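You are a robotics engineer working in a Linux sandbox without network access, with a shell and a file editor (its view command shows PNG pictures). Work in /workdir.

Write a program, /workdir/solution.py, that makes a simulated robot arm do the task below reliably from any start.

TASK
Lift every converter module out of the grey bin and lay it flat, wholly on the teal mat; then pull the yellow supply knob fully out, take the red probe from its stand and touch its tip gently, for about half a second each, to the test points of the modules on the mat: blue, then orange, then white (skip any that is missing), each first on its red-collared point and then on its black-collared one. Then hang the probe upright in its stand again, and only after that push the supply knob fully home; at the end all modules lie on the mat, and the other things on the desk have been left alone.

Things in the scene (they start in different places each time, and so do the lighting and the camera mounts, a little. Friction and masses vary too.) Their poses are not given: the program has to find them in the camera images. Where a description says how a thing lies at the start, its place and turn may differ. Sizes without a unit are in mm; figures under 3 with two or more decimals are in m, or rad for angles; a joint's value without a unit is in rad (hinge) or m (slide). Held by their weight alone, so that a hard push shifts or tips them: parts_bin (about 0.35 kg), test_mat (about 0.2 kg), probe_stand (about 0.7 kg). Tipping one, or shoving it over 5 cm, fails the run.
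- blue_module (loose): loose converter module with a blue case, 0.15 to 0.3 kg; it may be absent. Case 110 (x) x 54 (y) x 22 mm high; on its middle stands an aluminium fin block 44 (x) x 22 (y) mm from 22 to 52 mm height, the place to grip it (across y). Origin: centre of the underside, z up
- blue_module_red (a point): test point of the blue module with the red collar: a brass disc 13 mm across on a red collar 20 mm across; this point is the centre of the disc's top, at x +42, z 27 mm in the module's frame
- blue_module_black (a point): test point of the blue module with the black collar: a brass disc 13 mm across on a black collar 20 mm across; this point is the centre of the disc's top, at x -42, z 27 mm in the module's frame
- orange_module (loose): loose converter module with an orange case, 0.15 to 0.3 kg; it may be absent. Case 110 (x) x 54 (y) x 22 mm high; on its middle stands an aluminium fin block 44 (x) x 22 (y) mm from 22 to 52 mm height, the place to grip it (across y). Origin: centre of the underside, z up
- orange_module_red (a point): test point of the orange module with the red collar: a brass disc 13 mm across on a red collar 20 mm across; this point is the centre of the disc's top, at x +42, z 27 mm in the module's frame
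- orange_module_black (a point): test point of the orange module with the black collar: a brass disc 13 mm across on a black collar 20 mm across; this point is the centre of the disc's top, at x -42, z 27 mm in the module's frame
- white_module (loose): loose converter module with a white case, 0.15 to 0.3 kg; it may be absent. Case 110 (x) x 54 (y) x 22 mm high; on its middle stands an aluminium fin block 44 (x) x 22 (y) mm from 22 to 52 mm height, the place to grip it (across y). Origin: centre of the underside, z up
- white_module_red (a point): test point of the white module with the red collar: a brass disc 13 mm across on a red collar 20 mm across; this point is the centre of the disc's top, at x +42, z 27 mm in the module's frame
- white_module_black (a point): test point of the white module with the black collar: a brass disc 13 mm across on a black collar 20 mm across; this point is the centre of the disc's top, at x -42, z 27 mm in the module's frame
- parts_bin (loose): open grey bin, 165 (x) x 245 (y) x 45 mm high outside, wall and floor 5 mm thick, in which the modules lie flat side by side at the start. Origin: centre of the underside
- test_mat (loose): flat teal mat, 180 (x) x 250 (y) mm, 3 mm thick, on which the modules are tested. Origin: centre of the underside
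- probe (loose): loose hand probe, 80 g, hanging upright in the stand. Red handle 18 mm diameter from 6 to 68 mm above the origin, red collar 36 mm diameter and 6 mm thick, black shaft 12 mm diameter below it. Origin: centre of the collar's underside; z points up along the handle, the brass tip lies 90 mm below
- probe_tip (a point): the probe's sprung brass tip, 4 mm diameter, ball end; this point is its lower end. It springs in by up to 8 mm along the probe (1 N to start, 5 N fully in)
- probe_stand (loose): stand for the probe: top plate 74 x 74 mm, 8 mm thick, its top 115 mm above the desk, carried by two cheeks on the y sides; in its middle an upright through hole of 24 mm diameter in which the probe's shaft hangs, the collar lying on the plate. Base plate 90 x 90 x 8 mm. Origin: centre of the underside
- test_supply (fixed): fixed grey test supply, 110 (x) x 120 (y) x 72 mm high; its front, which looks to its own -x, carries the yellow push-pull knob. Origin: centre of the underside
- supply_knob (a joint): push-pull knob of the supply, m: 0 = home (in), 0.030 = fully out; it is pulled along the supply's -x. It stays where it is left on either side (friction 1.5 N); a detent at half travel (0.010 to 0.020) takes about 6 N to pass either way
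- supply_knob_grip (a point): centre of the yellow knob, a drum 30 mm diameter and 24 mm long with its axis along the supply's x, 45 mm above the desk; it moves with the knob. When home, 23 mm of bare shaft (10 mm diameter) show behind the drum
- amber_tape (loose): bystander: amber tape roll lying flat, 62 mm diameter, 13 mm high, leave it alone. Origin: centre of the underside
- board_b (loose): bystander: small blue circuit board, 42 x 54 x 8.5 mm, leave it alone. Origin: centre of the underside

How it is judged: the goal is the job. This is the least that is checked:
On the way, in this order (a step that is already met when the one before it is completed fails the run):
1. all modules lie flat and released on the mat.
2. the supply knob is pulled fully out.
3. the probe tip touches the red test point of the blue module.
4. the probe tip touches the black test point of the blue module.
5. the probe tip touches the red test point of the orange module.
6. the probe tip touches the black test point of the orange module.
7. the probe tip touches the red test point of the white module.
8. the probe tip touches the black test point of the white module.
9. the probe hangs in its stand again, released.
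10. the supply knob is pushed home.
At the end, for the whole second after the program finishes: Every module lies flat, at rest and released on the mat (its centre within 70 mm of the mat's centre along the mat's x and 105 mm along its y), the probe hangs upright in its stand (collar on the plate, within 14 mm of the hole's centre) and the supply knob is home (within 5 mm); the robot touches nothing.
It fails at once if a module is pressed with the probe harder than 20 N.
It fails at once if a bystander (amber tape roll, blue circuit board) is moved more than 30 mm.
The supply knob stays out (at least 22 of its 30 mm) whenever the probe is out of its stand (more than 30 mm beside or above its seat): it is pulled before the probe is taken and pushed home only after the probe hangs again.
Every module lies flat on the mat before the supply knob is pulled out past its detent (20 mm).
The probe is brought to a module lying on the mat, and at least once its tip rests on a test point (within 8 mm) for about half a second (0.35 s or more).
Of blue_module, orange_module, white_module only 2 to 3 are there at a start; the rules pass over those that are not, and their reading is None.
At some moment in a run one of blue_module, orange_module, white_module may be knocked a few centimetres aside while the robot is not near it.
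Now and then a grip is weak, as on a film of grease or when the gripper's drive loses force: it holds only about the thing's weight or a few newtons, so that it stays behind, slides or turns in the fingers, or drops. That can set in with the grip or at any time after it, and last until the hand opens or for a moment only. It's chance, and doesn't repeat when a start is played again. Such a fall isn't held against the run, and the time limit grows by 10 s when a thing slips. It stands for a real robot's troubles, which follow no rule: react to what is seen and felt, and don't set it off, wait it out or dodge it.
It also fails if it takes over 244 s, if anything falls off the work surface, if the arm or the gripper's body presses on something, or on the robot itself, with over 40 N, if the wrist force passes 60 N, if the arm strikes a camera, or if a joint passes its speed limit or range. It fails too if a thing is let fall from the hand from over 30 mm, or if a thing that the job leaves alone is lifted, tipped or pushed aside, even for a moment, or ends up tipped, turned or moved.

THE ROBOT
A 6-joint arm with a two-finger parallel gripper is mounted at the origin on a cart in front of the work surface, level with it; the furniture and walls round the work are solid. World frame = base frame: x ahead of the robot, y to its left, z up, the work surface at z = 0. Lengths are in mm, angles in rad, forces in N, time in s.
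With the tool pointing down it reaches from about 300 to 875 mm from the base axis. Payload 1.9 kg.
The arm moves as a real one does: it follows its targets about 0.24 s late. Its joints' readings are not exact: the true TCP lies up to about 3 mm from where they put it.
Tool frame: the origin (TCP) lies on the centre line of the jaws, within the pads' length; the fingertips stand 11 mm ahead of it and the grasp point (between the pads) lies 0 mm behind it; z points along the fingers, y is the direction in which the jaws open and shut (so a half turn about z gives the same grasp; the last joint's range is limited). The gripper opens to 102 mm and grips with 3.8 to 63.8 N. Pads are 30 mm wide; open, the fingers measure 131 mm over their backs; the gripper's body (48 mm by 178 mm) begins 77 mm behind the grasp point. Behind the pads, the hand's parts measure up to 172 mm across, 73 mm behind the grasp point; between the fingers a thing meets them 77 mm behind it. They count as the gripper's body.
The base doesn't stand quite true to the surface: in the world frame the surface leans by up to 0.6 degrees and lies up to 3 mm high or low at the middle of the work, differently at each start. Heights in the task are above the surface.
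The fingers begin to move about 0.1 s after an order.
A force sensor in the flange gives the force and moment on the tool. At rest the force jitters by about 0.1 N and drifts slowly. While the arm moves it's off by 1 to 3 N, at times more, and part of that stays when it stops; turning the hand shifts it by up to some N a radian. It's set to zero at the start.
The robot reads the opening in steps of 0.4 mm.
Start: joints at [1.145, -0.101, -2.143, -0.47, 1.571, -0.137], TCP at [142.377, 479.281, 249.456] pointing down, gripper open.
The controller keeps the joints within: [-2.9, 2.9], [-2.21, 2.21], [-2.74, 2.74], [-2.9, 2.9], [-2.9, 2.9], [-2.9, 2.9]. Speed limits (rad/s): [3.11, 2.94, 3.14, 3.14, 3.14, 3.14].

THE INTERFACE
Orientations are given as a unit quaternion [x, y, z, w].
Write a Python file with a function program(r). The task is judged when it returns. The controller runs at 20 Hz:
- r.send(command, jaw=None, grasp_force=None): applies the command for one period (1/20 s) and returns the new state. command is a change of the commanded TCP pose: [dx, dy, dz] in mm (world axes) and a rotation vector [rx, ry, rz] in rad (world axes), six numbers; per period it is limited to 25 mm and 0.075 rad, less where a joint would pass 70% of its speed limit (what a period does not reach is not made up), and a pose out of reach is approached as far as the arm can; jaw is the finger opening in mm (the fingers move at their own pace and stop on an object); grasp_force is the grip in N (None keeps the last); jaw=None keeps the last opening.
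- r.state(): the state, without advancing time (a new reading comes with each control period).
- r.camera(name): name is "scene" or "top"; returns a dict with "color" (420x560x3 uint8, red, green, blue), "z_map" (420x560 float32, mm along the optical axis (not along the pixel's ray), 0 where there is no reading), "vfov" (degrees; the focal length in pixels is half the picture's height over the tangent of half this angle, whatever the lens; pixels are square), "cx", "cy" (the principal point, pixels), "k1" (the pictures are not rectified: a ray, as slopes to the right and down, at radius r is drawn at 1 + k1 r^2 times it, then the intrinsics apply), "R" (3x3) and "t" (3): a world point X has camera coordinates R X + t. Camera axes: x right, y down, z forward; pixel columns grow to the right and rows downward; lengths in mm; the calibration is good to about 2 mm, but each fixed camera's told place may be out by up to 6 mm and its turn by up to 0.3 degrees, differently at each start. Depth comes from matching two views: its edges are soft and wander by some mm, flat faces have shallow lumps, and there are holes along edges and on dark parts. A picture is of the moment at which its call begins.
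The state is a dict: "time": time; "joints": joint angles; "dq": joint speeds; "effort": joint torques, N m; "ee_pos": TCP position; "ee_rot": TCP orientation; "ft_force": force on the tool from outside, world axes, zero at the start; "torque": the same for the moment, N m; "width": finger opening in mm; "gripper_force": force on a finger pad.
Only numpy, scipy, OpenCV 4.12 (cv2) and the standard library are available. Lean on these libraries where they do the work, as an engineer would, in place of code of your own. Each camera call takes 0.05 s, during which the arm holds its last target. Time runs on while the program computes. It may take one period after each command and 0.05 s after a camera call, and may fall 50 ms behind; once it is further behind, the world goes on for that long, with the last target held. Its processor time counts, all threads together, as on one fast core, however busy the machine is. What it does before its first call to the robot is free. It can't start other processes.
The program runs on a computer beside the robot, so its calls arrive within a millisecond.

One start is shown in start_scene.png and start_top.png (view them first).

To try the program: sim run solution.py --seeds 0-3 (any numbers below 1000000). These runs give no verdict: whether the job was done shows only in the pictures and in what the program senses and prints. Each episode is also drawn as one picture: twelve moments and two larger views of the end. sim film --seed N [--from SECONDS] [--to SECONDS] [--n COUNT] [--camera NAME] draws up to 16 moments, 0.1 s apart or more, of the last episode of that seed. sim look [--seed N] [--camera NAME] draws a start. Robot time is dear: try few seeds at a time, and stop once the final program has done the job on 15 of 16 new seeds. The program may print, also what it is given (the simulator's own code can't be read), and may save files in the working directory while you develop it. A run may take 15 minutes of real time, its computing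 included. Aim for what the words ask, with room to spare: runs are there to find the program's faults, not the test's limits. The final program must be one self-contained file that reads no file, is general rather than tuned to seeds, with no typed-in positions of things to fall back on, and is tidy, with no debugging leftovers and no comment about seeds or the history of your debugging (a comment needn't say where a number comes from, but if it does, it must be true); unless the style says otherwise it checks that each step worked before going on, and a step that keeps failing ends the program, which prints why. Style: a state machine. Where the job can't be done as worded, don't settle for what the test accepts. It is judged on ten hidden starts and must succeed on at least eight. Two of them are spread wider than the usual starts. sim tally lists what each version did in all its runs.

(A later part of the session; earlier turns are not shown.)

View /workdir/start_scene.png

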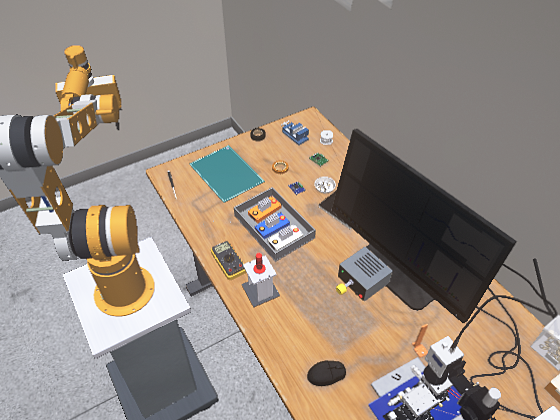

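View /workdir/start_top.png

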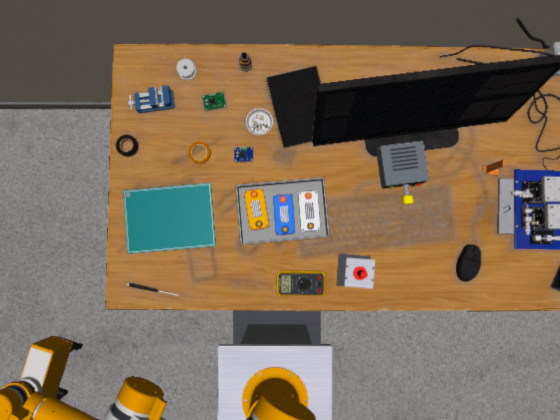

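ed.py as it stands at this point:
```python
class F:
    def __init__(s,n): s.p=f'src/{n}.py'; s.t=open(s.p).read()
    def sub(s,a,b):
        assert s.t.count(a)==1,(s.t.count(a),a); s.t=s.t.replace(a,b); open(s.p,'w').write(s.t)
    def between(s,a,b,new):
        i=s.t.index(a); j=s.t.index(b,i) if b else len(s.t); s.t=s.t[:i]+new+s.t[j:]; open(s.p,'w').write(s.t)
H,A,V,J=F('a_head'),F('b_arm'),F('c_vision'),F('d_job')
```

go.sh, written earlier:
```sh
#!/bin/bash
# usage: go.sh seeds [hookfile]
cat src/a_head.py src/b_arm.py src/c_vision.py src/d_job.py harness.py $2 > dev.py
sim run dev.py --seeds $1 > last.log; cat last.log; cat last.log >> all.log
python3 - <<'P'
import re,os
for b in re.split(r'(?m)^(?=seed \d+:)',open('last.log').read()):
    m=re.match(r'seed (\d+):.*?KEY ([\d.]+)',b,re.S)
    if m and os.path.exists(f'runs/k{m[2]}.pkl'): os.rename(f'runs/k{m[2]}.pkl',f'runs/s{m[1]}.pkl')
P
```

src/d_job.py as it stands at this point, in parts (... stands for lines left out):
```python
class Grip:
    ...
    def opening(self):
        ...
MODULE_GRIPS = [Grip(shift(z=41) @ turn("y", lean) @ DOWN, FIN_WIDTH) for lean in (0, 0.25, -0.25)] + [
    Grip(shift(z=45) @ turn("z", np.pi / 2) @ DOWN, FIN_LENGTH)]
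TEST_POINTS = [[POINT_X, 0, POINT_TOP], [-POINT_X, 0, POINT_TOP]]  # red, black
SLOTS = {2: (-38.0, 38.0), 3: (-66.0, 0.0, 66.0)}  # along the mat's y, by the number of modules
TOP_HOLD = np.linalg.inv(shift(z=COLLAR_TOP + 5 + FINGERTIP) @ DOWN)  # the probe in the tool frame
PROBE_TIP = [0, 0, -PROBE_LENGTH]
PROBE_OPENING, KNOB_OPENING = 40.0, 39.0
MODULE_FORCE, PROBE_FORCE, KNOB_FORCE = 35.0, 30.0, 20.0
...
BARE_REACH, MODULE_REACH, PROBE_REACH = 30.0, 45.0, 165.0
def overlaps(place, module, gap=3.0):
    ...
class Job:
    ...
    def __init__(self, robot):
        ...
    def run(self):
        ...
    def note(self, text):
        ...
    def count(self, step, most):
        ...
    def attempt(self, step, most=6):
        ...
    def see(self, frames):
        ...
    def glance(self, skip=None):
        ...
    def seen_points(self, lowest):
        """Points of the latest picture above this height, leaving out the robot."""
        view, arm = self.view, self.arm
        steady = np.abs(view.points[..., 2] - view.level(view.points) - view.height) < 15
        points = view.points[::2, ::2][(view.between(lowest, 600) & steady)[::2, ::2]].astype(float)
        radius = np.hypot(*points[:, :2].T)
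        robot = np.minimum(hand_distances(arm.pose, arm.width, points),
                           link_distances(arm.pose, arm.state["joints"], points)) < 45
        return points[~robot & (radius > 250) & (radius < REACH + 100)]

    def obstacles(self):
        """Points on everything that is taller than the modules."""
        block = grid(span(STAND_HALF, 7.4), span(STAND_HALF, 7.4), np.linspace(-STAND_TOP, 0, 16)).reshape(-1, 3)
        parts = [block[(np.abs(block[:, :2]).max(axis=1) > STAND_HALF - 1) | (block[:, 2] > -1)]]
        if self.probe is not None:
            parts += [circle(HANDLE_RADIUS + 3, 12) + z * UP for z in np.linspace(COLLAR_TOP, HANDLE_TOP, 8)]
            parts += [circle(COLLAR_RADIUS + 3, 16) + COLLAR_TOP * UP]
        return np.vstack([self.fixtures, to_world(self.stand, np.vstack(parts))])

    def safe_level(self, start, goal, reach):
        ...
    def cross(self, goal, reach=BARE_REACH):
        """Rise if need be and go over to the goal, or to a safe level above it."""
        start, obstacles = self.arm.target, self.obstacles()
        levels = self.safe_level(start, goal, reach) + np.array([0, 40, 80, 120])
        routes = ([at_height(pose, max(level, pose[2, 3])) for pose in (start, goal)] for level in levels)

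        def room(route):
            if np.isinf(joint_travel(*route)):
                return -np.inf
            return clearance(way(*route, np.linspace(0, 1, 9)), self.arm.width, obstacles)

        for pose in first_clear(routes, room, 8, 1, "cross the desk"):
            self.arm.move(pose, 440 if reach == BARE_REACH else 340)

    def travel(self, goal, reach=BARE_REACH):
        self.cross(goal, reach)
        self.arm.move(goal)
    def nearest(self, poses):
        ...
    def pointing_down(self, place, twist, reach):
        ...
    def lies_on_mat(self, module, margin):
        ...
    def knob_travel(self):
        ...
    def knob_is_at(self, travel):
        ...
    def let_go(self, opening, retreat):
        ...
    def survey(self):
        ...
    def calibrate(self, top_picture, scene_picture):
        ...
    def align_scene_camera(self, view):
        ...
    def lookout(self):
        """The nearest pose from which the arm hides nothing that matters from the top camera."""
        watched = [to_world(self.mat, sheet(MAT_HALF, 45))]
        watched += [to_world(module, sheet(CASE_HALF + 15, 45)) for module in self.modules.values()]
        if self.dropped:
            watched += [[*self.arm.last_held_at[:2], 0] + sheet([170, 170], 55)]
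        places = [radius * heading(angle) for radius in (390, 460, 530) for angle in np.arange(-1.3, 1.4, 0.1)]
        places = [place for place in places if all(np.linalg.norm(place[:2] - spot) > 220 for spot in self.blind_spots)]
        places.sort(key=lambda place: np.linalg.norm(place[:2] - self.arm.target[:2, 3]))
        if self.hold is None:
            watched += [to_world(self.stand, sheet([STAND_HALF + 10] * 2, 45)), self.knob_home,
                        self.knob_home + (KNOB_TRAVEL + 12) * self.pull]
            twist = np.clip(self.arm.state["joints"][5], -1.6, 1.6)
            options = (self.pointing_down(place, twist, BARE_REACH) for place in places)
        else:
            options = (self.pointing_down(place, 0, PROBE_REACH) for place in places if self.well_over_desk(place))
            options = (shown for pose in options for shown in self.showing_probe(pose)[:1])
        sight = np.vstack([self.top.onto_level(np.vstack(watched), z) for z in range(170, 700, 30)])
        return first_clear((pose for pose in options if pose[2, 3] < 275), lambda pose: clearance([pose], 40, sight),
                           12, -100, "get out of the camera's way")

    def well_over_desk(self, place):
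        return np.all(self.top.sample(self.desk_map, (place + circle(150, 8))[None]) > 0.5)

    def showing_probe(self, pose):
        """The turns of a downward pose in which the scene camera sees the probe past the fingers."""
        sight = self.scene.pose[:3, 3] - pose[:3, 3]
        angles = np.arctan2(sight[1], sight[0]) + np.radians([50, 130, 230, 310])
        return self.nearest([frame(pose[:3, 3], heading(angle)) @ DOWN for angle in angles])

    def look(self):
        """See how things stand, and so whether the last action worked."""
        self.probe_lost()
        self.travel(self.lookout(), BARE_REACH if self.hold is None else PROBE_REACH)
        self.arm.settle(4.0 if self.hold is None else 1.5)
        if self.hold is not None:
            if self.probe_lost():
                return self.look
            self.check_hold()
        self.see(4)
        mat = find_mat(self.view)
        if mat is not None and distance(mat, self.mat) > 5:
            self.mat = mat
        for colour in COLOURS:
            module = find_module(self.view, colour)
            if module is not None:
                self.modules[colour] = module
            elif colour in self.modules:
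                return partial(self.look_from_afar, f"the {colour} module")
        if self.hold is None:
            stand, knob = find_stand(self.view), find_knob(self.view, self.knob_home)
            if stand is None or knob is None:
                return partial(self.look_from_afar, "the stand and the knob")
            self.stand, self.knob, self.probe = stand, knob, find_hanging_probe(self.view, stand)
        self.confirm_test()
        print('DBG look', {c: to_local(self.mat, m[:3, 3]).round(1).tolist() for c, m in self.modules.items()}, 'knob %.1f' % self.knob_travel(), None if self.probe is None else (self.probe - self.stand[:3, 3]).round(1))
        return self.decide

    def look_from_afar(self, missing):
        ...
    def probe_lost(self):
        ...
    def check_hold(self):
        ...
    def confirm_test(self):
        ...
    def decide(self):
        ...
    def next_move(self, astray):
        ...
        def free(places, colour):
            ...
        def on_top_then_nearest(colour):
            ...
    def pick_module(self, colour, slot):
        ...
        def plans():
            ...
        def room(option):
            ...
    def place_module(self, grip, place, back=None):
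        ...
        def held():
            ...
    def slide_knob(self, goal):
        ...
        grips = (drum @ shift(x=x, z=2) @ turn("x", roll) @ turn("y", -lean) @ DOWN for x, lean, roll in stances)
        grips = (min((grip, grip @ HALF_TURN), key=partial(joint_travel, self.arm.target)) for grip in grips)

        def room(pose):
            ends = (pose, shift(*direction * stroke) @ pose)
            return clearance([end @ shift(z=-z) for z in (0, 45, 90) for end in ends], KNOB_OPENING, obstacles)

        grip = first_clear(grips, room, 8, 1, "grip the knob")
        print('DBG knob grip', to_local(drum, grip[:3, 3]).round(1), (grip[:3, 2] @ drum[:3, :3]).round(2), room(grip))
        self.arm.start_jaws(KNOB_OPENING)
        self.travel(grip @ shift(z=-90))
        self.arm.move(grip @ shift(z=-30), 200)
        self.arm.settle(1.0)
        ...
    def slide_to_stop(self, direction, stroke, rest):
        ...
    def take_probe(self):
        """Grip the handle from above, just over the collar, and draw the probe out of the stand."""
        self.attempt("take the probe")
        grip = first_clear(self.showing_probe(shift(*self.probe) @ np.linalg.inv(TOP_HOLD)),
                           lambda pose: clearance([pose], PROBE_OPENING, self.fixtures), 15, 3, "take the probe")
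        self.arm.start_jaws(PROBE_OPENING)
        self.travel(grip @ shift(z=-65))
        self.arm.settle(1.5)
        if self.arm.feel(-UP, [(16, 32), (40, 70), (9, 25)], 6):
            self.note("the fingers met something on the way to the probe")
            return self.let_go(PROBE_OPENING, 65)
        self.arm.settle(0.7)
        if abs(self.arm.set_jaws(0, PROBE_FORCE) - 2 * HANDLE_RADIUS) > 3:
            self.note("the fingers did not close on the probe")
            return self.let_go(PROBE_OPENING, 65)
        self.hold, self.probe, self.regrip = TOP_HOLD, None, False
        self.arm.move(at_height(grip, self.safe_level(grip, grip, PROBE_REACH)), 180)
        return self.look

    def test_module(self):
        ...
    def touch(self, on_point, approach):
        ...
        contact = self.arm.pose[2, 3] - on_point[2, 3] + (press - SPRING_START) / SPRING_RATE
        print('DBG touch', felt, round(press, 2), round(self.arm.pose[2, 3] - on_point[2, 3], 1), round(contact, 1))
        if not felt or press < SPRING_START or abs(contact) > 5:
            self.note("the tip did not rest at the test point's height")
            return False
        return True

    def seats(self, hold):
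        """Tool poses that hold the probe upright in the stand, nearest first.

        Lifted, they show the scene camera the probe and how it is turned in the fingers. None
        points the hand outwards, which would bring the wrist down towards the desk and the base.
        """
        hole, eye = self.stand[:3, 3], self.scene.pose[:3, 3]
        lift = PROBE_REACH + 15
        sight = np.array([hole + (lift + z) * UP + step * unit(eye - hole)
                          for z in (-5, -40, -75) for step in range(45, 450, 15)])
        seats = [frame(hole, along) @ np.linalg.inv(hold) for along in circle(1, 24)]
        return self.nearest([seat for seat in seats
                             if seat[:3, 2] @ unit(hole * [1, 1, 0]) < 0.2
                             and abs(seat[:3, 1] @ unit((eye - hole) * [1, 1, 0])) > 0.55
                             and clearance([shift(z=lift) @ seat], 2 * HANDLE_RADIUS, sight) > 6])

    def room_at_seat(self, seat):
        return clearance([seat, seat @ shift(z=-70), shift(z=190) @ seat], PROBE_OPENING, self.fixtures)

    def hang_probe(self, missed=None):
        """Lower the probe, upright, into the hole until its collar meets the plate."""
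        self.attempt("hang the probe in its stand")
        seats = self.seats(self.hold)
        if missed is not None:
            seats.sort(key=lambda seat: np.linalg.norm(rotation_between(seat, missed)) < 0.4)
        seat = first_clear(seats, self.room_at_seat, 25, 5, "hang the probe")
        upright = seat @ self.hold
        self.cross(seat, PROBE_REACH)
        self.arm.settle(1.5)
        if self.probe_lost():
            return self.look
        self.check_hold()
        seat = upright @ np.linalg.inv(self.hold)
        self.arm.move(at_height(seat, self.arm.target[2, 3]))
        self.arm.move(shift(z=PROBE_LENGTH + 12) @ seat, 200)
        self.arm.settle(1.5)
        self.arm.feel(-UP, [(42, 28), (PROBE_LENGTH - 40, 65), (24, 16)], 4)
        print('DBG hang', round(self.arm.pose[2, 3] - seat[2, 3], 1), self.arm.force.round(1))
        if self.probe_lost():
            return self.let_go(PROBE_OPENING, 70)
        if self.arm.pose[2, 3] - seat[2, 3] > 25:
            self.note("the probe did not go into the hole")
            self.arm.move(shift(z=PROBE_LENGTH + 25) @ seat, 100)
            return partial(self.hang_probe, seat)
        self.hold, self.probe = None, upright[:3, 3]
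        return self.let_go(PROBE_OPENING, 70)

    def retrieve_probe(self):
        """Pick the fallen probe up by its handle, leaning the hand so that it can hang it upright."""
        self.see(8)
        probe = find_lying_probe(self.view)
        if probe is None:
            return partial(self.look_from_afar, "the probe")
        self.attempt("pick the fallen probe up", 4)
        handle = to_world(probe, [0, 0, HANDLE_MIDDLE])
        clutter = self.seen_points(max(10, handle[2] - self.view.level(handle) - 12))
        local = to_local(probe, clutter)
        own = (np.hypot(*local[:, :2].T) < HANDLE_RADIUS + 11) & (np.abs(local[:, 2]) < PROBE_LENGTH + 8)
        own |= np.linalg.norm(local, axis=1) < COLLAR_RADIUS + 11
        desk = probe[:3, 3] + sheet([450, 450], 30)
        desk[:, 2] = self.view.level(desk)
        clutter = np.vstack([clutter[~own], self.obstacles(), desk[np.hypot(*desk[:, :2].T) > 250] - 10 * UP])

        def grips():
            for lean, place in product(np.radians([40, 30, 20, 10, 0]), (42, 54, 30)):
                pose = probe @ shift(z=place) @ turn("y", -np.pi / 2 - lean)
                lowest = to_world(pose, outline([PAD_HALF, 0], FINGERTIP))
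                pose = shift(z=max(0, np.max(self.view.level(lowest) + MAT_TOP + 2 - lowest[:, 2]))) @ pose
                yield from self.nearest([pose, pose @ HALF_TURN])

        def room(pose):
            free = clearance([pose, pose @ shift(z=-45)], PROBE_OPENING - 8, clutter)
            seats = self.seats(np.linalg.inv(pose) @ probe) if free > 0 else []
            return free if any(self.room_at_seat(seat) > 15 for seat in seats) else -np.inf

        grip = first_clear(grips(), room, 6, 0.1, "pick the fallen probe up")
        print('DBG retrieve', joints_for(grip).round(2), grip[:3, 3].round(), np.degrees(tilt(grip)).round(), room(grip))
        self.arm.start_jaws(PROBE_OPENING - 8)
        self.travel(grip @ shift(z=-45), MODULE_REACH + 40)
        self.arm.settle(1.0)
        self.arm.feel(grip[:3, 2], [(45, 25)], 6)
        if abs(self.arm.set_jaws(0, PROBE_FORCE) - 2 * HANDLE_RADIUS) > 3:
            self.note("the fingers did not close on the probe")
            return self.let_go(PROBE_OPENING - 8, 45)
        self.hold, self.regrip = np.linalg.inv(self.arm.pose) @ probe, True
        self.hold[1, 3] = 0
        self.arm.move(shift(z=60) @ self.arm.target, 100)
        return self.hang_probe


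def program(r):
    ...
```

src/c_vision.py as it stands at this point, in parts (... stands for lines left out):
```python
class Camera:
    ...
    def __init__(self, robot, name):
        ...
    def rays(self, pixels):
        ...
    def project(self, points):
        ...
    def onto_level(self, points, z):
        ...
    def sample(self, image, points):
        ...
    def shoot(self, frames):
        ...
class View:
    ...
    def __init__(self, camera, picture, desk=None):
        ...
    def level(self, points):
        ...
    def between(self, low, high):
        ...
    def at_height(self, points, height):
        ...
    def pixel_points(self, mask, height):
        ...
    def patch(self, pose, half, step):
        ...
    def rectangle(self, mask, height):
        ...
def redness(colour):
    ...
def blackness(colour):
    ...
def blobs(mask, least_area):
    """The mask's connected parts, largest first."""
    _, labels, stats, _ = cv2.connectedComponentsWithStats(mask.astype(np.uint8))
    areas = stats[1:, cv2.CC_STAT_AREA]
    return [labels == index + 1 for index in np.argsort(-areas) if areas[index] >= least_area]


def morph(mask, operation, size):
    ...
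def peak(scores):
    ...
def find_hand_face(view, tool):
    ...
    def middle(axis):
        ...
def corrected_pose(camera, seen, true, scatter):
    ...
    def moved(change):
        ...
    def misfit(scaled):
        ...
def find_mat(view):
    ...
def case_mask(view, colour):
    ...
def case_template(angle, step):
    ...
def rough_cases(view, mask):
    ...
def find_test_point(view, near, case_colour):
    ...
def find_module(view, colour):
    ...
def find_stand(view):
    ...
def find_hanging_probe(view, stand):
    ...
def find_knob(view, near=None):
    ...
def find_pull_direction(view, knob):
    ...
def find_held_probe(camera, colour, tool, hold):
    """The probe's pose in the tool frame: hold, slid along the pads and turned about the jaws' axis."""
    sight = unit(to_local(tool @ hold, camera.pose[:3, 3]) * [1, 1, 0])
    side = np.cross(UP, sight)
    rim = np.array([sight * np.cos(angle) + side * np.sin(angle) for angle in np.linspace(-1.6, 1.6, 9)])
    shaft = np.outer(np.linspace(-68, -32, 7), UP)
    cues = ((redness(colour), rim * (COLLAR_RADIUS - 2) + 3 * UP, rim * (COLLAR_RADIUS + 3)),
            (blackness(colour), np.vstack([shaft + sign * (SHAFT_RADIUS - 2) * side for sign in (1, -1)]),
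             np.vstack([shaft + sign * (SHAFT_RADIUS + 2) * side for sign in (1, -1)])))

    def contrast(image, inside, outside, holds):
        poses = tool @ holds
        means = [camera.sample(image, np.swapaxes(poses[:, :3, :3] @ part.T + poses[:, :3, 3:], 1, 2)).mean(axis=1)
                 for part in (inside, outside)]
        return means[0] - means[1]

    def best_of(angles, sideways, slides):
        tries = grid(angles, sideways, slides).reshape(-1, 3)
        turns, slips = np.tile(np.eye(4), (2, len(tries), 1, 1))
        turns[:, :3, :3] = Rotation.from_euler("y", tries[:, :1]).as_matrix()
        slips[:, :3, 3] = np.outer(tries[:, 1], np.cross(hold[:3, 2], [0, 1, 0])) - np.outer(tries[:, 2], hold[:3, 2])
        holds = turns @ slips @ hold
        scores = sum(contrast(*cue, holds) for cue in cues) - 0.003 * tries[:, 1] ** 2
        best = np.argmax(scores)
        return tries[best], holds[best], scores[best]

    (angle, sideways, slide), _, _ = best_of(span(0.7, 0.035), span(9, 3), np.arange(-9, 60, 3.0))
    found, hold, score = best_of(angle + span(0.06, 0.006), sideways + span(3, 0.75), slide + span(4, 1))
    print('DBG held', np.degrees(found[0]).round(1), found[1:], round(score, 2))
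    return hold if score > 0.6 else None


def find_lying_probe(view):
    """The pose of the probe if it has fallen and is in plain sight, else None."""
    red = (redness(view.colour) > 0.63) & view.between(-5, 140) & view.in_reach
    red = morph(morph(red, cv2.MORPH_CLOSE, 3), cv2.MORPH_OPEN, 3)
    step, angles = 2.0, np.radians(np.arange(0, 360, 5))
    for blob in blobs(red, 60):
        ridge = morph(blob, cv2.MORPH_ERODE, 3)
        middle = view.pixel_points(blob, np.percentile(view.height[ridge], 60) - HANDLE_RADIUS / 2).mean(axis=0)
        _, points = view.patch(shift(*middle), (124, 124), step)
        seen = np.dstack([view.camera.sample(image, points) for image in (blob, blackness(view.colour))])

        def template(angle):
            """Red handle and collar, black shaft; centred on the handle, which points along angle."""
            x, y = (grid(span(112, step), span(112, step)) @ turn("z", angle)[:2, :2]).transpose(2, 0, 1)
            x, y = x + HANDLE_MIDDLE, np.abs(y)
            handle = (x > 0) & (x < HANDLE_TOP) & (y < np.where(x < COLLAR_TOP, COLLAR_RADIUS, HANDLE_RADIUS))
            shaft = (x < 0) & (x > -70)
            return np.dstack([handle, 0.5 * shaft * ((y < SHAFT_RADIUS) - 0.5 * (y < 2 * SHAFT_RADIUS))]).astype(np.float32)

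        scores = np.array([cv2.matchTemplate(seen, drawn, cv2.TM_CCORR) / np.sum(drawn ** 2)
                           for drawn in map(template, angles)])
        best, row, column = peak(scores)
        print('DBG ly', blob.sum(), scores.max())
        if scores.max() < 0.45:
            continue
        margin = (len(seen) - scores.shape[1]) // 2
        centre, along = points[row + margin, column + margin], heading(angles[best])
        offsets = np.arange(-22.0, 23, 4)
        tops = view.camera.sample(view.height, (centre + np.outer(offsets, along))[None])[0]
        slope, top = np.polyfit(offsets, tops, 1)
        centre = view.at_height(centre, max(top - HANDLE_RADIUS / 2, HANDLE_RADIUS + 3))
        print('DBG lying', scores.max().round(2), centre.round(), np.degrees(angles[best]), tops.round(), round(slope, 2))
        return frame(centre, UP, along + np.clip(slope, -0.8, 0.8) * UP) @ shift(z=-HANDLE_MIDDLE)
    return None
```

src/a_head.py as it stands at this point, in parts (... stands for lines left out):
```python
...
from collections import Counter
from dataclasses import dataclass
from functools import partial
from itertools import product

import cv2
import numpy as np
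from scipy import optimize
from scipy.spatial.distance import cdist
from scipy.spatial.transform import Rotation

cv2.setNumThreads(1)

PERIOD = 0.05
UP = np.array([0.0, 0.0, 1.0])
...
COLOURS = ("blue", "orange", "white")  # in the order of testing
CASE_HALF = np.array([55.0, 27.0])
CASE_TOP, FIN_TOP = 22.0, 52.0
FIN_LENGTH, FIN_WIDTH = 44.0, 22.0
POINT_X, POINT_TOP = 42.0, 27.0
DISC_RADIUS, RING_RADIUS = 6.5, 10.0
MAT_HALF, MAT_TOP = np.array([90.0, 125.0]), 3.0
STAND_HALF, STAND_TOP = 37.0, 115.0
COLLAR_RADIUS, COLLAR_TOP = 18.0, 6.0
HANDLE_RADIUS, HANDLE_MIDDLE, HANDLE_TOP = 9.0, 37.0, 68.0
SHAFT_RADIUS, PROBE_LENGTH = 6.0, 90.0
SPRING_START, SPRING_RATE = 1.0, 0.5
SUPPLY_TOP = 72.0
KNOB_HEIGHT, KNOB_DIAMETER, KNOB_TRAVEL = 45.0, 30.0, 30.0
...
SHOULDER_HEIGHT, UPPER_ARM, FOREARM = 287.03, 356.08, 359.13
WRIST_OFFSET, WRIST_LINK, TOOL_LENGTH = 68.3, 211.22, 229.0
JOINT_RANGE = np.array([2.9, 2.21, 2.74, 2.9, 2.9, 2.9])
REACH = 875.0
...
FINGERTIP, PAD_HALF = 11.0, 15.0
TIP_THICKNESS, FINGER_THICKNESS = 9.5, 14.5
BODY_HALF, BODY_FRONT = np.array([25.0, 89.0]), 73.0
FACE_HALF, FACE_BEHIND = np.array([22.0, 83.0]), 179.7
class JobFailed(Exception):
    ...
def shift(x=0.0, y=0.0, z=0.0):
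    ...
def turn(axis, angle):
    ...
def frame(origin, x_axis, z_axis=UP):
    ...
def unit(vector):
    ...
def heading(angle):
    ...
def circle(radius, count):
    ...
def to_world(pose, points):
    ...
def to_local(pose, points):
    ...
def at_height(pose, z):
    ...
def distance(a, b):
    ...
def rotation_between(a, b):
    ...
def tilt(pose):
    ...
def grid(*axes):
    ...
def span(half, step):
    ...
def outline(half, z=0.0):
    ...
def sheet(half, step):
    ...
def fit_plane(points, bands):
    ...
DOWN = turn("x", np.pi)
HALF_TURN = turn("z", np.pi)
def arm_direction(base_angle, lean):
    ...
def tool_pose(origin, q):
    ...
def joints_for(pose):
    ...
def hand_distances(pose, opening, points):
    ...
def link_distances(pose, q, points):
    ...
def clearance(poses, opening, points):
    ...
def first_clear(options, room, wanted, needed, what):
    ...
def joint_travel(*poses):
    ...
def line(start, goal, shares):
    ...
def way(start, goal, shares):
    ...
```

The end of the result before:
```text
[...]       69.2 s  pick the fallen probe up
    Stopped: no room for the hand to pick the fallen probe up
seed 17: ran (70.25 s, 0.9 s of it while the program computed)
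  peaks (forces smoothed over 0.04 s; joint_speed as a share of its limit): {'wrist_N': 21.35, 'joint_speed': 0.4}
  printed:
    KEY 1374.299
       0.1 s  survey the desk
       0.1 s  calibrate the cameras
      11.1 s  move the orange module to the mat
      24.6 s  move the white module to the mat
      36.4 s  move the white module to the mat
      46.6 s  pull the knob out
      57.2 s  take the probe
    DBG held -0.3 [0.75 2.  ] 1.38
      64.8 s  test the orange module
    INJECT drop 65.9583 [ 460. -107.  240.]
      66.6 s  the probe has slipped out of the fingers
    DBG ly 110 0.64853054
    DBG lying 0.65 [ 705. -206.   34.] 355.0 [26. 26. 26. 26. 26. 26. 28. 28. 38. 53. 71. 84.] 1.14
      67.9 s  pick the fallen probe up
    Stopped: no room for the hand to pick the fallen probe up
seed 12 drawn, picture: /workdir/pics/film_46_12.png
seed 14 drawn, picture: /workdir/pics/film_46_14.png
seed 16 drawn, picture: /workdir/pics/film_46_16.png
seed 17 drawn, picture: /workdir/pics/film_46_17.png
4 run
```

```bash
cd /workdir; python3 - <<'E'
exec(open('lib1.py').read())
ims=[]
for s in (12,14,16,17):
    d=run(s); c=[c for n,st,c in d['shots'] if n=='top'][-1]
    ims.append(cv2.resize(c['color'][80:340,80:480,::-1],None,fx=2.4,fy=2.4,interpolation=cv2.INTER_CUBIC))
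cv2.imwrite('a.png',np.vstack([np.hstack(ims[:2]),np.hstack(ims[2:])]))
E
```

View /workdir/a.png

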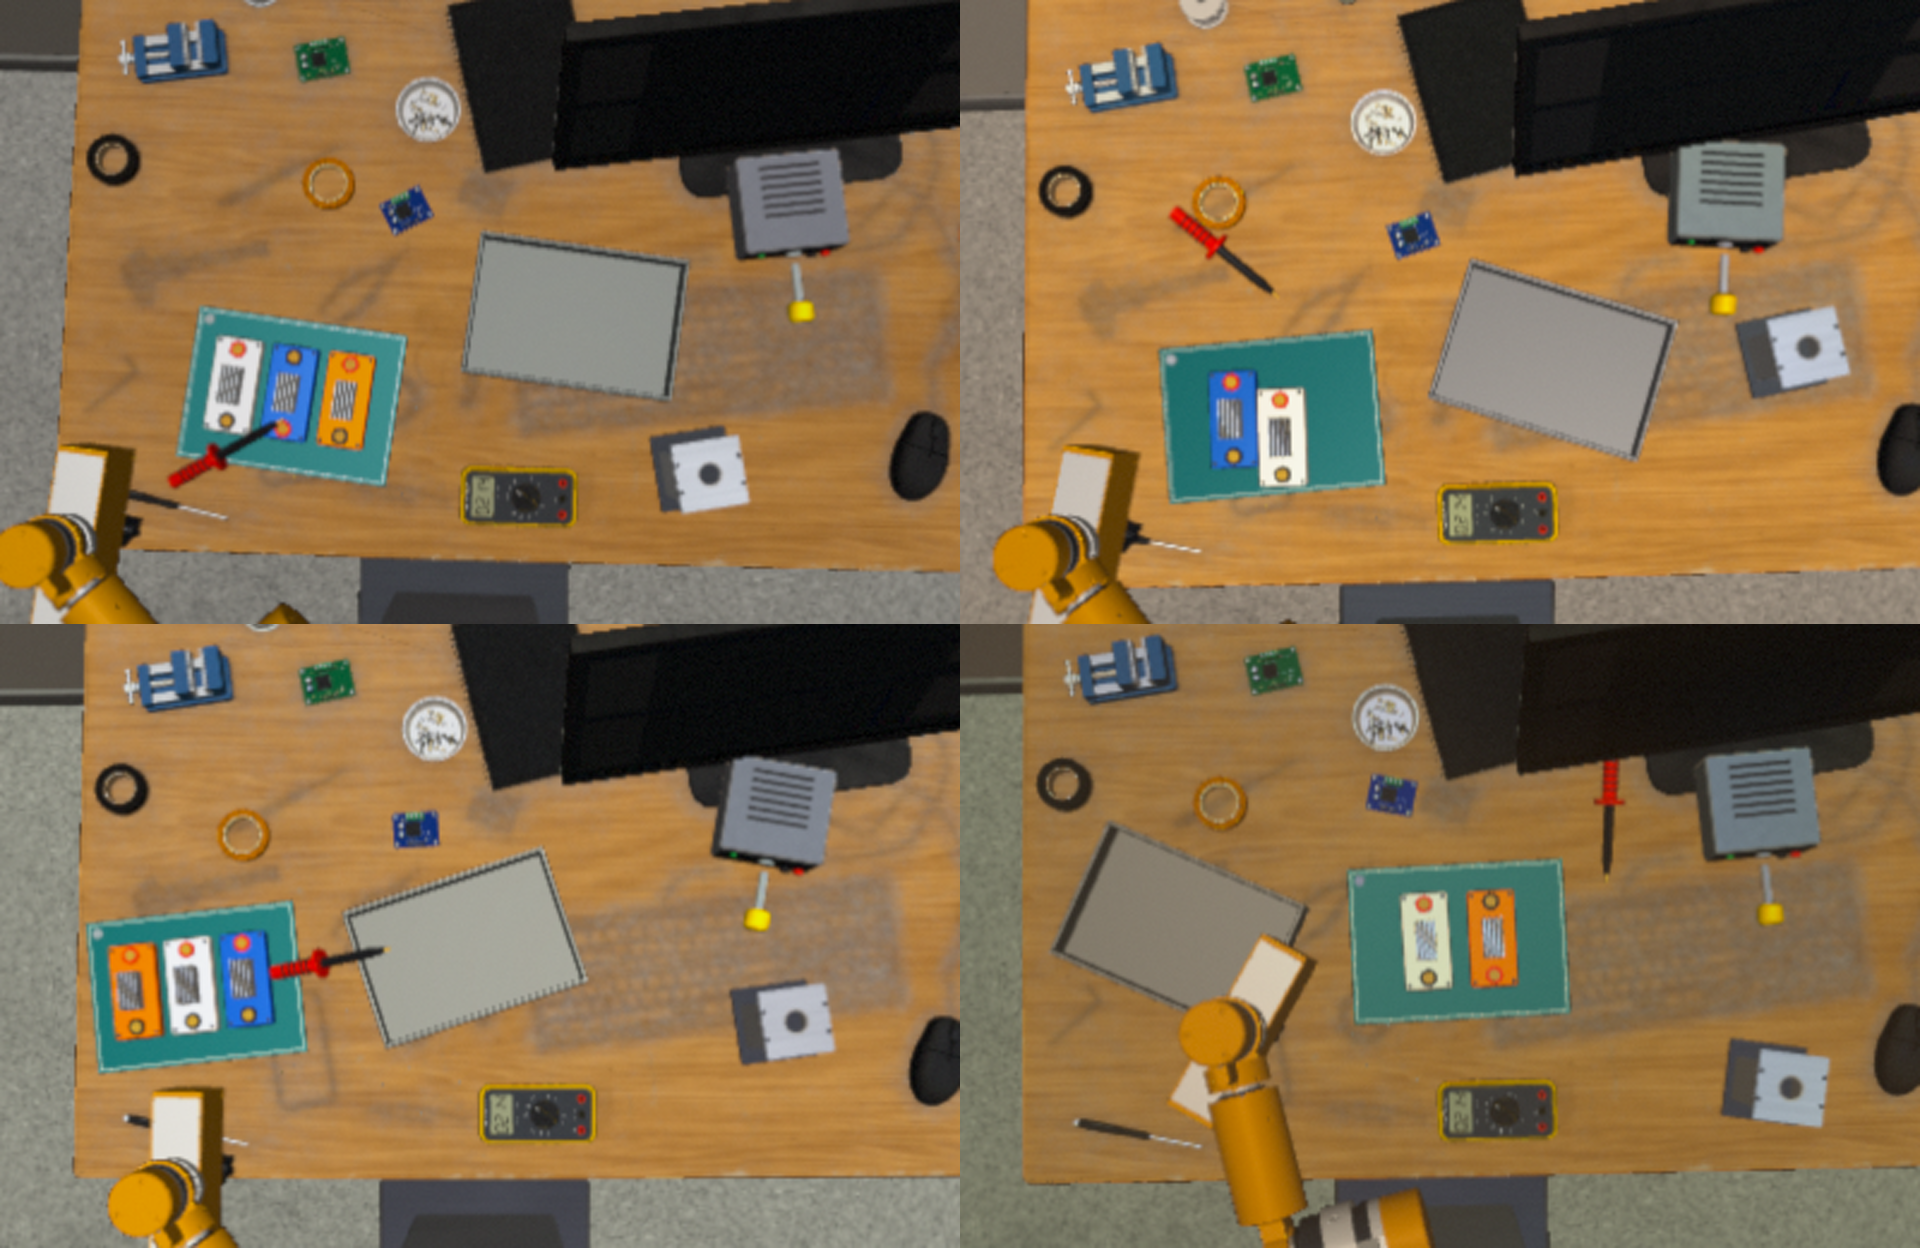

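```bash
cd /workdir; cat > ret.py <<'E'
exec(open('lib1.py').read())
class X(Exception): pass
def stop(*a): raise X
_fc=first_clear
def first_clear(options,room,w,n,what):
    options=list(options)
    if what.startswith('pick'): print([ (int(np.degrees(tilt(o))),round(float(room(o)),1)) for o in options])
    return _fc(options,room,w,n,what)
for s in map(int,sys.argv[1:]):
    d=run(s); sh=d['shots']; top=[x for x in sh if x[0]=='top']; sc=[x for x in sh if x[0]=='scene']
    F=Fake({'top':[top[0][2]],'scene':[sc[0][2]],'state':top[0][1]}); j=Job(F); j.top.pose=d['top']; j.scene.pose=d['scene']; j.survey(); j.probe=None
    F.d['top']=[top[-1][2]]; j.arm.state=top[-1][1]; j.arm.target=j.arm.pose; j.arm.start_jaws=stop
    print(s,'seats by angle',{a:[sum(j.room_at_seat(q)>15 for q in j.seats(np.linalg.inv(shift(z=42)@turn('y',-np.pi/2-np.radians(a))@f))) for f in (np.eye(4),HALF_TURN)] for a in (40,30,20,10,0,-10)},len(j.seats(TOP_HOLD)))
    t=time.time()
    try: j.retrieve_probe()
    except X: pass
    except JobFailed as e: print(e)
    print(time.time()-t)
E
python3 ret.py 12 14 16 17
```

```text
   0.0 s  survey the desk
12 seats by angle {40: [np.int64(1), np.int64(2)], 30: [np.int64(1), np.int64(2)], 20: [np.int64(1), np.int64(2)], 10: [0, np.int64(1)], 0: [0, np.int64(0)], -10: [0, 0]} 0
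DBG ly 139 0.79969734
DBG lying 0.8 [344. 314.  17.] 119.99999999999999 [30. 26. 24. 24. 23. 22. 23. 21. 22. 22. 16. 12.] -0.28
  77.5 s  pick the fallen probe up
[(55, -inf), (55, -inf), (55, -inf), (55, -inf), (55, -inf), (55, -inf), (45, -inf), (45, -inf), (45, -inf), (45, -inf), (45, -inf), (45, -inf), (35, -inf), (35, -inf), (35, -inf), (35, -inf), (35, -inf), (35, -inf), (25, -inf), (25, -inf), (25, -inf), (25, -inf), (25, -inf), (25, -inf), (15, -inf), (15, -inf), (15, -inf), (15, -inf), (15, -inf), (15, -inf)]
no room for the hand to pick the fallen probe up
0.5641250610351562
   0.0 s  survey the desk
14 seats by angle {40: [0, 0], 30: [0, 0], 20: [0, 0], 10: [0, 0], 0: [0, 0], -10: [0, 0]} 0
DBG ly 147 0.8327019
DBG lying 0.83 [659. 273.  22.] 50.0 [20. 21. 25. 25. 27. 26. 29. 30. 31. 32. 33. 32.] 0.28
  57.9 s  pick the fallen probe up
[(24, -inf), (24, -inf), (24, -inf), (24, -inf), (24, -inf), (24, -inf), (14, -inf), (14, -inf), (14, -inf), (14, -inf), (14, -inf), (14, -inf), (4, -inf), (4, -inf), (4, -inf), (4, -inf), (4, -inf), (4, -inf), (5, -inf), (5, -inf), (5, -inf), (5, -inf), (5, -inf), (5, -inf), (15, -inf), (15, -inf), (15, -inf), (15, -inf), (15, -inf), (15, -inf)]
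no room for the hand to pick the fallen probe up
0.7043335437774658
   0.0 s  survey the desk
16 seats by angle {40: [np.int64(1), np.int64(1)], 30: [np.int64(2), np.int64(2)], 20: [np.int64(0), np.int64(0)], 10: [0, 0], 0: [0, 0], -10: [0, 0]} 0
DBG ly 151 0.81177187
DBG lying 0.81 [494. 214.  24.] 100.0 [39. 33. 30. 29. 29. 28. 28. 25. 23. 22. 21. 18.] -0.38
  69.2 s  pick the fallen probe up
[(60, -inf), (60, -inf), (60, -inf), (60, -inf), (60, -inf), (60, -inf), (50, -inf), (50, -inf), (50, -inf), (50, -inf), (50, -inf), (50, -inf), (40, -inf), (40, -inf), (40, -inf), (40, -inf), (40, -inf), (40, -inf), (30, -inf), (30, -inf), (30, -inf), (30, -inf), (30, -inf), (30, -inf), (20, -inf), (20, -inf), (20, -inf), (20, -inf), (20, -inf), (20, -inf)]
no room for the hand to pick the fallen probe up
0.6313693523406982
   0.0 s  survey the desk
17 seats by angle {40: [0, 0], 30: [np.int64(1), np.int64(1)], 20: [np.int64(1), np.int64(1)], 10: [0, np.int64(1)], 0: [0, 0], -10: [0, 0]} 0
DBG ly 109 0.64705145
DBG lying 0.65 [ 705. -206.   34.] 355.0 [26. 25. 25. 25. 26. 27. 26. 28. 35. 51. 72. 82.] 1.12
  67.9 s  pick the fallen probe up
[(1, -inf), (1, -inf), (1, -inf), (1, -inf), (1, -inf), (1, -inf), (8, -inf), (8, -inf), (8, -inf), (8, -inf), (8, -inf), (8, -inf), (18, -inf), (18, -inf), (18, -inf), (18, -inf), (18, -inf), (18, -inf), (28, -inf), (28, -inf), (28, -inf), (28, -inf), (28, -inf), (28, -inf), (38, -inf), (38, -inf), (38, -inf), (38, -inf), (38, -inf), (38, -inf)]
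no room for the hand to pick the fallen probe up
0.5498607158660889
```

```bash
cd /workdir; python3 - <<'E'
from ed import *
J.between("    def seats(self","    def room_at_seat",'''    def seats(self, hold):
        """Tool poses that hold the probe upright in the stand, those that show it first.

        None points the hand outwards, which would bring the wrist down towards the desk and the base.
        """
        hole = self.stand[:3, 3]
        seats = [frame(hole, along) @ np.linalg.inv(hold) for along in circle(1, 24)]
        seats = self.nearest([seat for seat in seats if seat[:3, 2] @ unit(hole * [1, 1, 0]) < 0.2])
        return sorted(seats, key=lambda seat: not self.shows_probe(seat, hold))

''')
J.between("    def showing_probe(self","    def look(self)",'''    def shows_probe(self, pose, hold):
        """Whether the scene camera sees the probe past the fingers, and how it is turned in them."""
        sight = unit((self.scene.pose[:3, 3] - pose[:3, 3]) * [1, 1, 0])
        return tilt(pose) < 0.5 and 0.55 < abs(pose[:3, 1] @ sight) < 0.82 and (pose @ hold)[:3, 2] @ sight < 0.2

    def showing_probe(self, place, hold):
        """The downward poses at a place that show the probe, nearest first."""
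        sight = self.scene.pose[:3, 3] - place
        angles = np.arctan2(sight[1], sight[0]) + np.radians([50, 130, 230, 310])
        poses = [frame(place, heading(angle)) @ DOWN for angle in angles]
        return self.nearest([pose for pose in poses if self.shows_probe(pose, hold)])

''')
J.sub("self.showing_probe(pose)[:1]","self.showing_probe(pose[:3, 3], self.hold)[:1]")
J.sub("first_clear(self.showing_probe(shift(*self.probe) @ np.linalg.inv(TOP_HOLD)),","first_clear(self.showing_probe(self.probe + TOP_HOLD[2, 3] * UP, TOP_HOLD),")
J.sub("        self.check_hold()\n        seat = upright","        if self.shows_probe(seat, self.hold):\n            self.check_hold()\n        seat = upright")
J.sub("        self.arm.move(shift(z=60) @ self.arm.target, 100)\n        return self.hang_probe","        self.arm.move(shift(z=60) @ self.arm.target, 100)\n        return self.look")
J.sub("seats.sort(key=lambda seat: np.linalg.norm(rotation_between(seat, missed)) < 0.4)","seats.sort(key=lambda seat: np.linalg.norm(rotation_between(seat, missed)) < 0.4)")
J.between("            print('DBG held'","","") if False else None
V.sub("score > 0.6 else","score > 0.75 else")
V.sub("slope, top = np.polyfit(offsets, tops, 1)","slope, top = stats.siegelslopes(tops, offsets)")
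V.sub("    _, labels, stats, _ = cv2.connectedComponentsWithStats(mask.astype(np.uint8))\n    areas = stats[1:, cv2.CC_STAT_AREA]","    _, labels, measures, _ = cv2.connectedComponentsWithStats(mask.astype(np.uint8))\n    areas = measures[1:, cv2.CC_STAT_AREA]")
H.sub("from scipy import optimize","from scipy import optimize, stats")
J.sub("(42, 54, 30)):","(42, 54, 30, 64)):")
E
python3 ret.py 12 14 16 17
```

```text
   0.0 s  survey the desk
12 seats by angle {40: [np.int64(9), np.int64(14)], 30: [np.int64(9), np.int64(14)], 20: [np.int64(6), np.int64(14)], 10: [np.int64(1), np.int64(11)], 0: [0, np.int64(6)], -10: [np.int64(1), np.int64(6)]} 22
DBG ly 139 0.79969734
DBG lying 0.8 [344. 314.  17.] 119.99999999999999 [30. 26. 24. 24. 23. 22. 23. 21. 22. 22. 16. 12.] -0.18
  77.5 s  pick the fallen probe up
[(50, -inf), (50, -inf), (50, -inf), (50, -inf), (50, -inf), (50, -inf), (50, -inf), (50, -inf), (40, -inf), (40, -inf), (40, -inf), (40, -inf), (40, -inf), (40, -inf), (40, -inf), (40, -inf), (30, -inf), (30, -inf), (30, -inf), (30, -inf), (30, -inf), (30, -inf), (30, -inf), (30, -inf), (20, -inf), (20, -inf), (20, -inf), (20, -inf), (20, -inf), (20, -inf), (20, -inf), (20, -inf), (10, -inf), (10, -inf), (10, -inf), (10, -inf), (10, -inf), (10, -inf), (10, -inf), (10, -inf)]
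no room for the hand to pick the fallen probe up
0.7858459949493408
   0.0 s  survey the desk
14 seats by angle {40: [np.int64(7), np.int64(7)], 30: [np.int64(5), np.int64(5)], 20: [np.int64(2), np.int64(2)], 10: [np.int64(1), np.int64(2)], 0: [0, 0], -10: [0, 0]} 22
DBG ly 147 0.8327019
DBG lying 0.83 [659. 273.  23.] 50.0 [20. 21. 25. 25. 27. 26. 29. 30. 31. 32. 33. 32.] 0.27
  57.9 s  pick the fallen probe up
[(24, 8.1), (24, 8.1), (24, 9.5), (24, 9.5), (24, 12.9), (24, 12.9), (24, 6.4), (24, 6.4), (14, 8.6), (14, 8.6), (14, 8.7), (14, 8.7), (14, 12.1), (14, 12.1), (14, 6.8), (14, 6.8), (4, 9.6), (4, 9.6), (4, 7.6), (4, 7.6), (4, 10.9), (4, 10.9), (4, 7.7), (4, 7.7), (5, 10.6), (5, 10.6), (5, 7.7), (5, 7.7), (5, 10.6), (5, 10.6), (5, 8.6), (5, 8.6), (15, -inf), (15, -inf), (15, -inf), (15, -inf), (15, -inf), (15, -inf), (15, -inf), (15, -inf)]
DBG retrieve [ 0.37  0.97 -1.12 -0.14  1.37 -0.47] [662. 277.  24.] 25.0 8.127932847414751
0.7666716575622559
   0.0 s  survey the desk
16 seats by angle {40: [np.int64(9), np.int64(14)], 30: [np.int64(9), np.int64(10)], 20: [np.int64(6), np.int64(7)], 10: [np.int64(2), np.int64(4)], 0: [0, np.int64(3)], -10: [np.int64(1), np.int64(1)]} 22
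DBG ly 151 0.81177187
DBG lying 0.81 [494. 214.  24.] 100.0 [39. 33. 30. 29. 29. 28. 28. 25. 23. 22. 21. 18.] -0.36
  69.2 s  pick the fallen probe up
[(59, -inf), (59, -inf), (59, -inf), (59, -inf), (59, -inf), (59, -inf), (59, -inf), (59, -inf), (49, -inf), (49, -inf), (49, -inf), (49, -inf), (49, 0.1), (49, 0.1), (49, -inf), (49, -inf), (39, 3.6), (39, 3.6), (39, -inf), (39, -inf), (39, 10.9), (39, 10.9), (39, -inf), (39, -inf), (29, 9.9), (29, 9.9), (29, 0.1), (29, 0.1), (29, 8.5), (29, 8.5), (29, -inf), (29, -inf), (19, -inf), (19, 11.4), (19, -inf), (19, 0.6), (19, -inf), (19, 6.6), (19, -inf), (19, -inf)]
DBG retrieve [ 0.53  0.62 -2.02 -0.79  0.92 -1.12] [495. 208.  26.] 40.0 10.868704098831067
0.7312252521514893
   0.0 s  survey the desk
17 seats by angle {40: [np.int64(10), np.int64(14)], 30: [np.int64(8), np.int64(14)], 20: [np.int64(5), np.int64(9)], 10: [0, np.int64(6)], 0: [0, np.int64(4)], -10: [0, np.int64(3)]} 22
DBG ly 109 0.64705145
DBG lying 0.65 [ 707. -208.   24.] 355.0 [26. 25. 25. 25. 26. 27. 26. 28. 35. 51. 72. 82.] 0.21
  67.9 s  pick the fallen probe up
[(28, -inf), (28, -inf), (28, -inf), (28, -inf), (18, -inf), (18, -inf), (18, -inf), (18, -inf), (8, -inf), (8, -inf), (8, -inf), (8, -inf), (8, -inf), (8, -inf), (8, -inf), (8, -inf), (1, -inf), (1, -inf), (1, -inf), (1, -inf), (1, -inf), (1, -inf), (1, -inf), (1, -inf), (11, -inf), (11, -inf), (11, -inf), (11, -inf), (11, -inf), (11, -inf), (11, -inf), (11, -inf)]
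no room for the hand to pick the fallen probe up
0.579704761505127
```

```bash
cd /workdir; python3 - <<'E'
from ed import *
J.between("        view, arm = self.view, self.arm\n","    def obstacles(",'''        arm, points = self.arm, self.view.points[::2, ::2].astype(float)
        raised = (self.view.between(lowest, 900)[::2, ::2]) & np.isfinite(points[..., 2])
        robot = np.zeros_like(raised)
        robot[raised] = np.minimum(hand_distances(arm.pose, arm.width, points[raised]),
                                   link_distances(arm.pose, arm.state["joints"], points[raised])) < 30
        points = points[raised & ~morph(robot, cv2.MORPH_DILATE, 9)]
        radius = np.hypot(*points[:, :2].T)
        return points[(radius > 250) & (radius < REACH + 100)]

''')
J.sub("(self.view.between(lowest, 900)[::2, ::2])","self.view.between(lowest, 900)[::2, ::2]")
E
cat >> ret.py <<'E'
    f=j.fixtures; print(len(f), f[f[:,0]<600].round().astype(int).tolist()[:400:20])
E
python3 ret.py 12 16 | cut -c1-900
```

```text
   0.0 s  survey the desk
12 seats by angle {40: [np.int64(9), np.int64(14)], 30: [np.int64(9), np.int64(14)], 20: [np.int64(6), np.int64(14)], 10: [np.int64(1), np.int64(11)], 0: [0, np.int64(6)], -10: [np.int64(1), np.int64(6)]} 22
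DBG ly 139 0.79969734
DBG lying 0.8 [344. 314.  17.] 119.99999999999999 [30. 26. 24. 24. 23. 22. 23. 21. 22. 22. 16. 12.] -0.18
  77.5 s  pick the fallen probe up
[(50, 15.9), (50, 15.9), (50, 15.6), (50, 15.6), (50, 15.6), (50, 15.6), (50, 19.4), (50, 19.4), (40, 16.5), (40, 16.5), (40, 16.4), (40, 16.4), (40, 16.8), (40, 16.8), (40, 19.2), (40, 19.2), (30, 15.8), (30, 15.8), (30, 17.7), (30, 17.7), (30, 16.4), (30, 16.4), (30, 19.1), (30, 19.1), (20, 15.5), (20, 15.5), (20, 18.3), (20, 18.3), (20, 15.9), (20, 15.9), (20, 17.5), (20, 17.5), (10, -inf), (10, 15.6), (10, -inf), (10, 17.5), (10, -inf), (10, 16.0), (10, -inf), (10, 16.4)]
DBG retrieve [ 0.95  0.56 -2.15 -0.67  0.8  -0.96] [341. 318.  23.] 50.0 15.945241776499621
0.8048357963562012
3293 [[599, -704, 117], [594, -729, 122], [588, -747, 129], [581, -699, 83], [572, -701, 112], [569, -704, 95], [561, -710, 125], [556, -746, 130], [538, -727, 72], [531, -755, 114], [520, -750, 112], [509, -732, 115], [499, -719, 98], [493, -753, 117], [483, -753, 105]]
   0.0 s  survey the desk
16 seats by angle {40: [np.int64(9), np.int64(14)], 30: [np.int64(9), np.int64(10)], 20: [np.int64(6), np.int64(7)], 10: [np.int64(2), np.int64(4)], 0: [0, np.int64(3)], -10: [np.int64(1), np.int64(1)]} 22
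DBG ly 151 0.81177187
DBG lying 0.81 [494. 214.  24.] 100.0 [39. 33. 30. 29. 29. 28. 28. 25. 23. 22. 21. 18.] -0.36
  69.2 s  pick the fallen probe up
[(59, -inf), (59, -inf), (59, -inf), (59, -inf), (59, -inf), (59, -inf), (59, -inf), (59, -inf), (49, -inf), (49, -inf), (49, -inf), (49, -inf), (49, 0.1), (49, 0.1), (49, -inf), (49, -inf), (39, 3.6), (39, 3.6), (39, -inf), (39, -inf), (39, 10.9), (39, 10.9), (39, -inf), (39, -inf), (29, 9.9), (29, 9.9), (29, 0.1), (29, 0.1), (29, 8.5), (29, 8.5), (29, -inf), (29, -inf), (19, -inf), (19, 11.4), (19, -inf), (19, 0.6), (19, -inf), (19, 6.6), (19, -inf), (19, -inf)]
DBG retrieve [ 0.53  0.62 -2.02 -0.79  0.92 -1.12] [495. 208.  26.] 40.0 10.868704098831067
0.7829856872558594
3201 [[599, -709, 116], [593, -703, 72], [582, -716, 121], [576, -670, 80], [571, -683, 77], [564, -715, 90], [550, -756, 64], [529, -740, 114], [514, -722, 95], [503, -734, 113], [487, -721, 105]]
```

```bash
cd /workdir; python3 - <<'E'
from ed import *
J.sub("room, 6, 0.1,","room, 8, 1,")
E
./go.sh 12,14,16,18 hook_pdrop.py | grep -vE 'DBG (look|place|knob|slide|cal|scene)'
```

```text
seed 12: ran (68.83 s, 0.68 s of it while the program computed)
  peaks (forces smoothed over 0.04 s; joint_speed as a share of its limit): {'wrist_N': 20.71, 'joint_speed': 0.36}
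  printed:
    KEY 1393.538
       0.1 s  survey the desk
       0.1 s  calibrate the cameras
       9.7 s  move the white module to the mat
      22.1 s  move the blue module to the mat
      33.7 s  move the orange module to the mat
      45.7 s  pull the knob out
      55.9 s  take the probe
    DBG held 2.3 [-0.75 -2.  ] 1.67
      63.2 s  test the blue module
    INJECT drop 64.3917 [456. -50. 247.]
      65.6 s  the probe has slipped out of the fingers
    DBG ly 133 0.78384495
    DBG lying 0.78 [286.  70.  24.] 160.0 [25. 26. 27. 28. 29. 30. 29. 28. 28. 28. 28. 27.] -0.02
      66.7 s  pick the fallen probe up
    Stopped: no room for the hand to pick the fallen probe up
seed 14: ran (85.45 s, 0.9 s of it while the program computed)
  peaks (forces smoothed over 0.04 s; joint_speed as a share of its limit): {'wrist_N': 18.85, 'joint_speed': 0.52}
  printed:
    KEY 1354.799
       0.1 s  survey the desk
       0.1 s  calibrate the cameras
       9.8 s  move the blue module to the mat
      21.7 s  move the white module to the mat
      33.5 s  pull the knob out
      44.5 s  take the probe
    DBG held 1.0 [ 0. -1.] 1.26
      52.0 s  test the blue module
    INJECT drop 53.575 [460. -46. 242.]
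      54.9 s  the probe has slipped out of the fingers
    DBG ly 150 0.8235507
    DBG lying 0.82 [518.  97.  24.] 150.0 [28. 29. 29. 29. 30. 30. 30. 29. 30. 31. 30. 31.] 0.04
      56.1 s  pick the fallen probe up
    DBG retrieve [ 0.25  1.08 -2.27 -2.29  1.13  0.66] [514. 100.  24.] 38.0 18.88579252474125
    DBG held -5.6 [ 0. -2.] 1.22
      65.9 s  the probe has slid or turned in the fingers
      65.9 s  hang the probe in its stand
    DBG hang 1.6 [-0.5  2.9 10.9]
      76.2 s  take the probe
    DBG held 0.3 [-0.75  0.  ] 1.05
    Stopped: RECOVERED
seed 16: ran (74.43 s, 0.97 s of it while the program computed)
  peaks (forces smoothed over 0.04 s; joint_speed as a share of its limit): {'wrist_N': 25.2, 'joint_speed': 0.51}
  printed:
    KEY 1401.624
       0.1 s  survey the desk
       0.1 s  calibrate the cameras
       9.4 s  move the orange module to the mat
      21.2 s  move the white module to the mat
      32.6 s  move the blue module to the mat
      44.2 s  pull the knob out
      53.6 s  take the probe
    DBG held -0.7 [0. 1.] 1.55
      61.2 s  test the blue module
    INJECT drop 63.15 [502. 181. 241.]
      64.0 s  the probe has slipped out of the fingers
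    DBG ly 138 0.8197598
    DBG lying 0.82 [714. 322.  17.] 25.0 [23. 22. 22. 22. 21. 21. 21. 21. 21. 21. 21. 19.] -0.03
      65.3 s  pick the fallen probe up
    DBG retrieve [ 0.35  1.19 -0.69  0.07  1.54 -0.08] [718. 324.  21.] 22.0 15.141494540559867
    Stopped: no room for the hand to cross the desk
seed 18: ran (75.43 s, 1.03 s of it while the program computed)
  peaks (forces smoothed over 0.04 s; joint_speed as a share of its limit): {'wrist_N': 21.7, 'joint_speed': 0.38}
  printed:
    KEY 1383.614
       0.1 s  survey the desk
       0.1 s  calibrate the cameras
      10.3 s  move the white module to the mat
      21.9 s  move the blue module to the mat
      33.4 s  move the orange module to the mat
      37.9 s  the module has slipped out of the fingers
      40.4 s  move the orange module to the mat
      51.8 s  pull the knob out
      61.4 s  take the probe
    DBG held 0.7 [-0.75 -4.  ] 1.24
      68.9 s  test the blue module
    INJECT drop 70.8333 [545. 132. 245.]
      71.9 s  the probe has slipped out of the fingers
    DBG ly 126 0.7748076
    DBG lying 0.77 [678. 293.  29.] 65.0 [27. 27. 27. 28. 27. 27. 27. 28. 28. 26. 27. 28.] 0.0
      73.3 s  pick the fallen probe up
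    DBG retrieve [ 0.45  1.2  -0.65  0.3   1.15 -0.56] [680. 297.  29.] 40.0 16.436703209295302
    Stopped: no room for the hand to cross the desk
seed 12 drawn, picture: /workdir/pics/film_50_12.png
seed 14 drawn, picture: /workdir/pics/film_50_14.png
seed 16 drawn, picture: /workdir/pics/film_50_16.png
seed 18 drawn, picture: /workdir/pics/film_50_18.png
4 run
```

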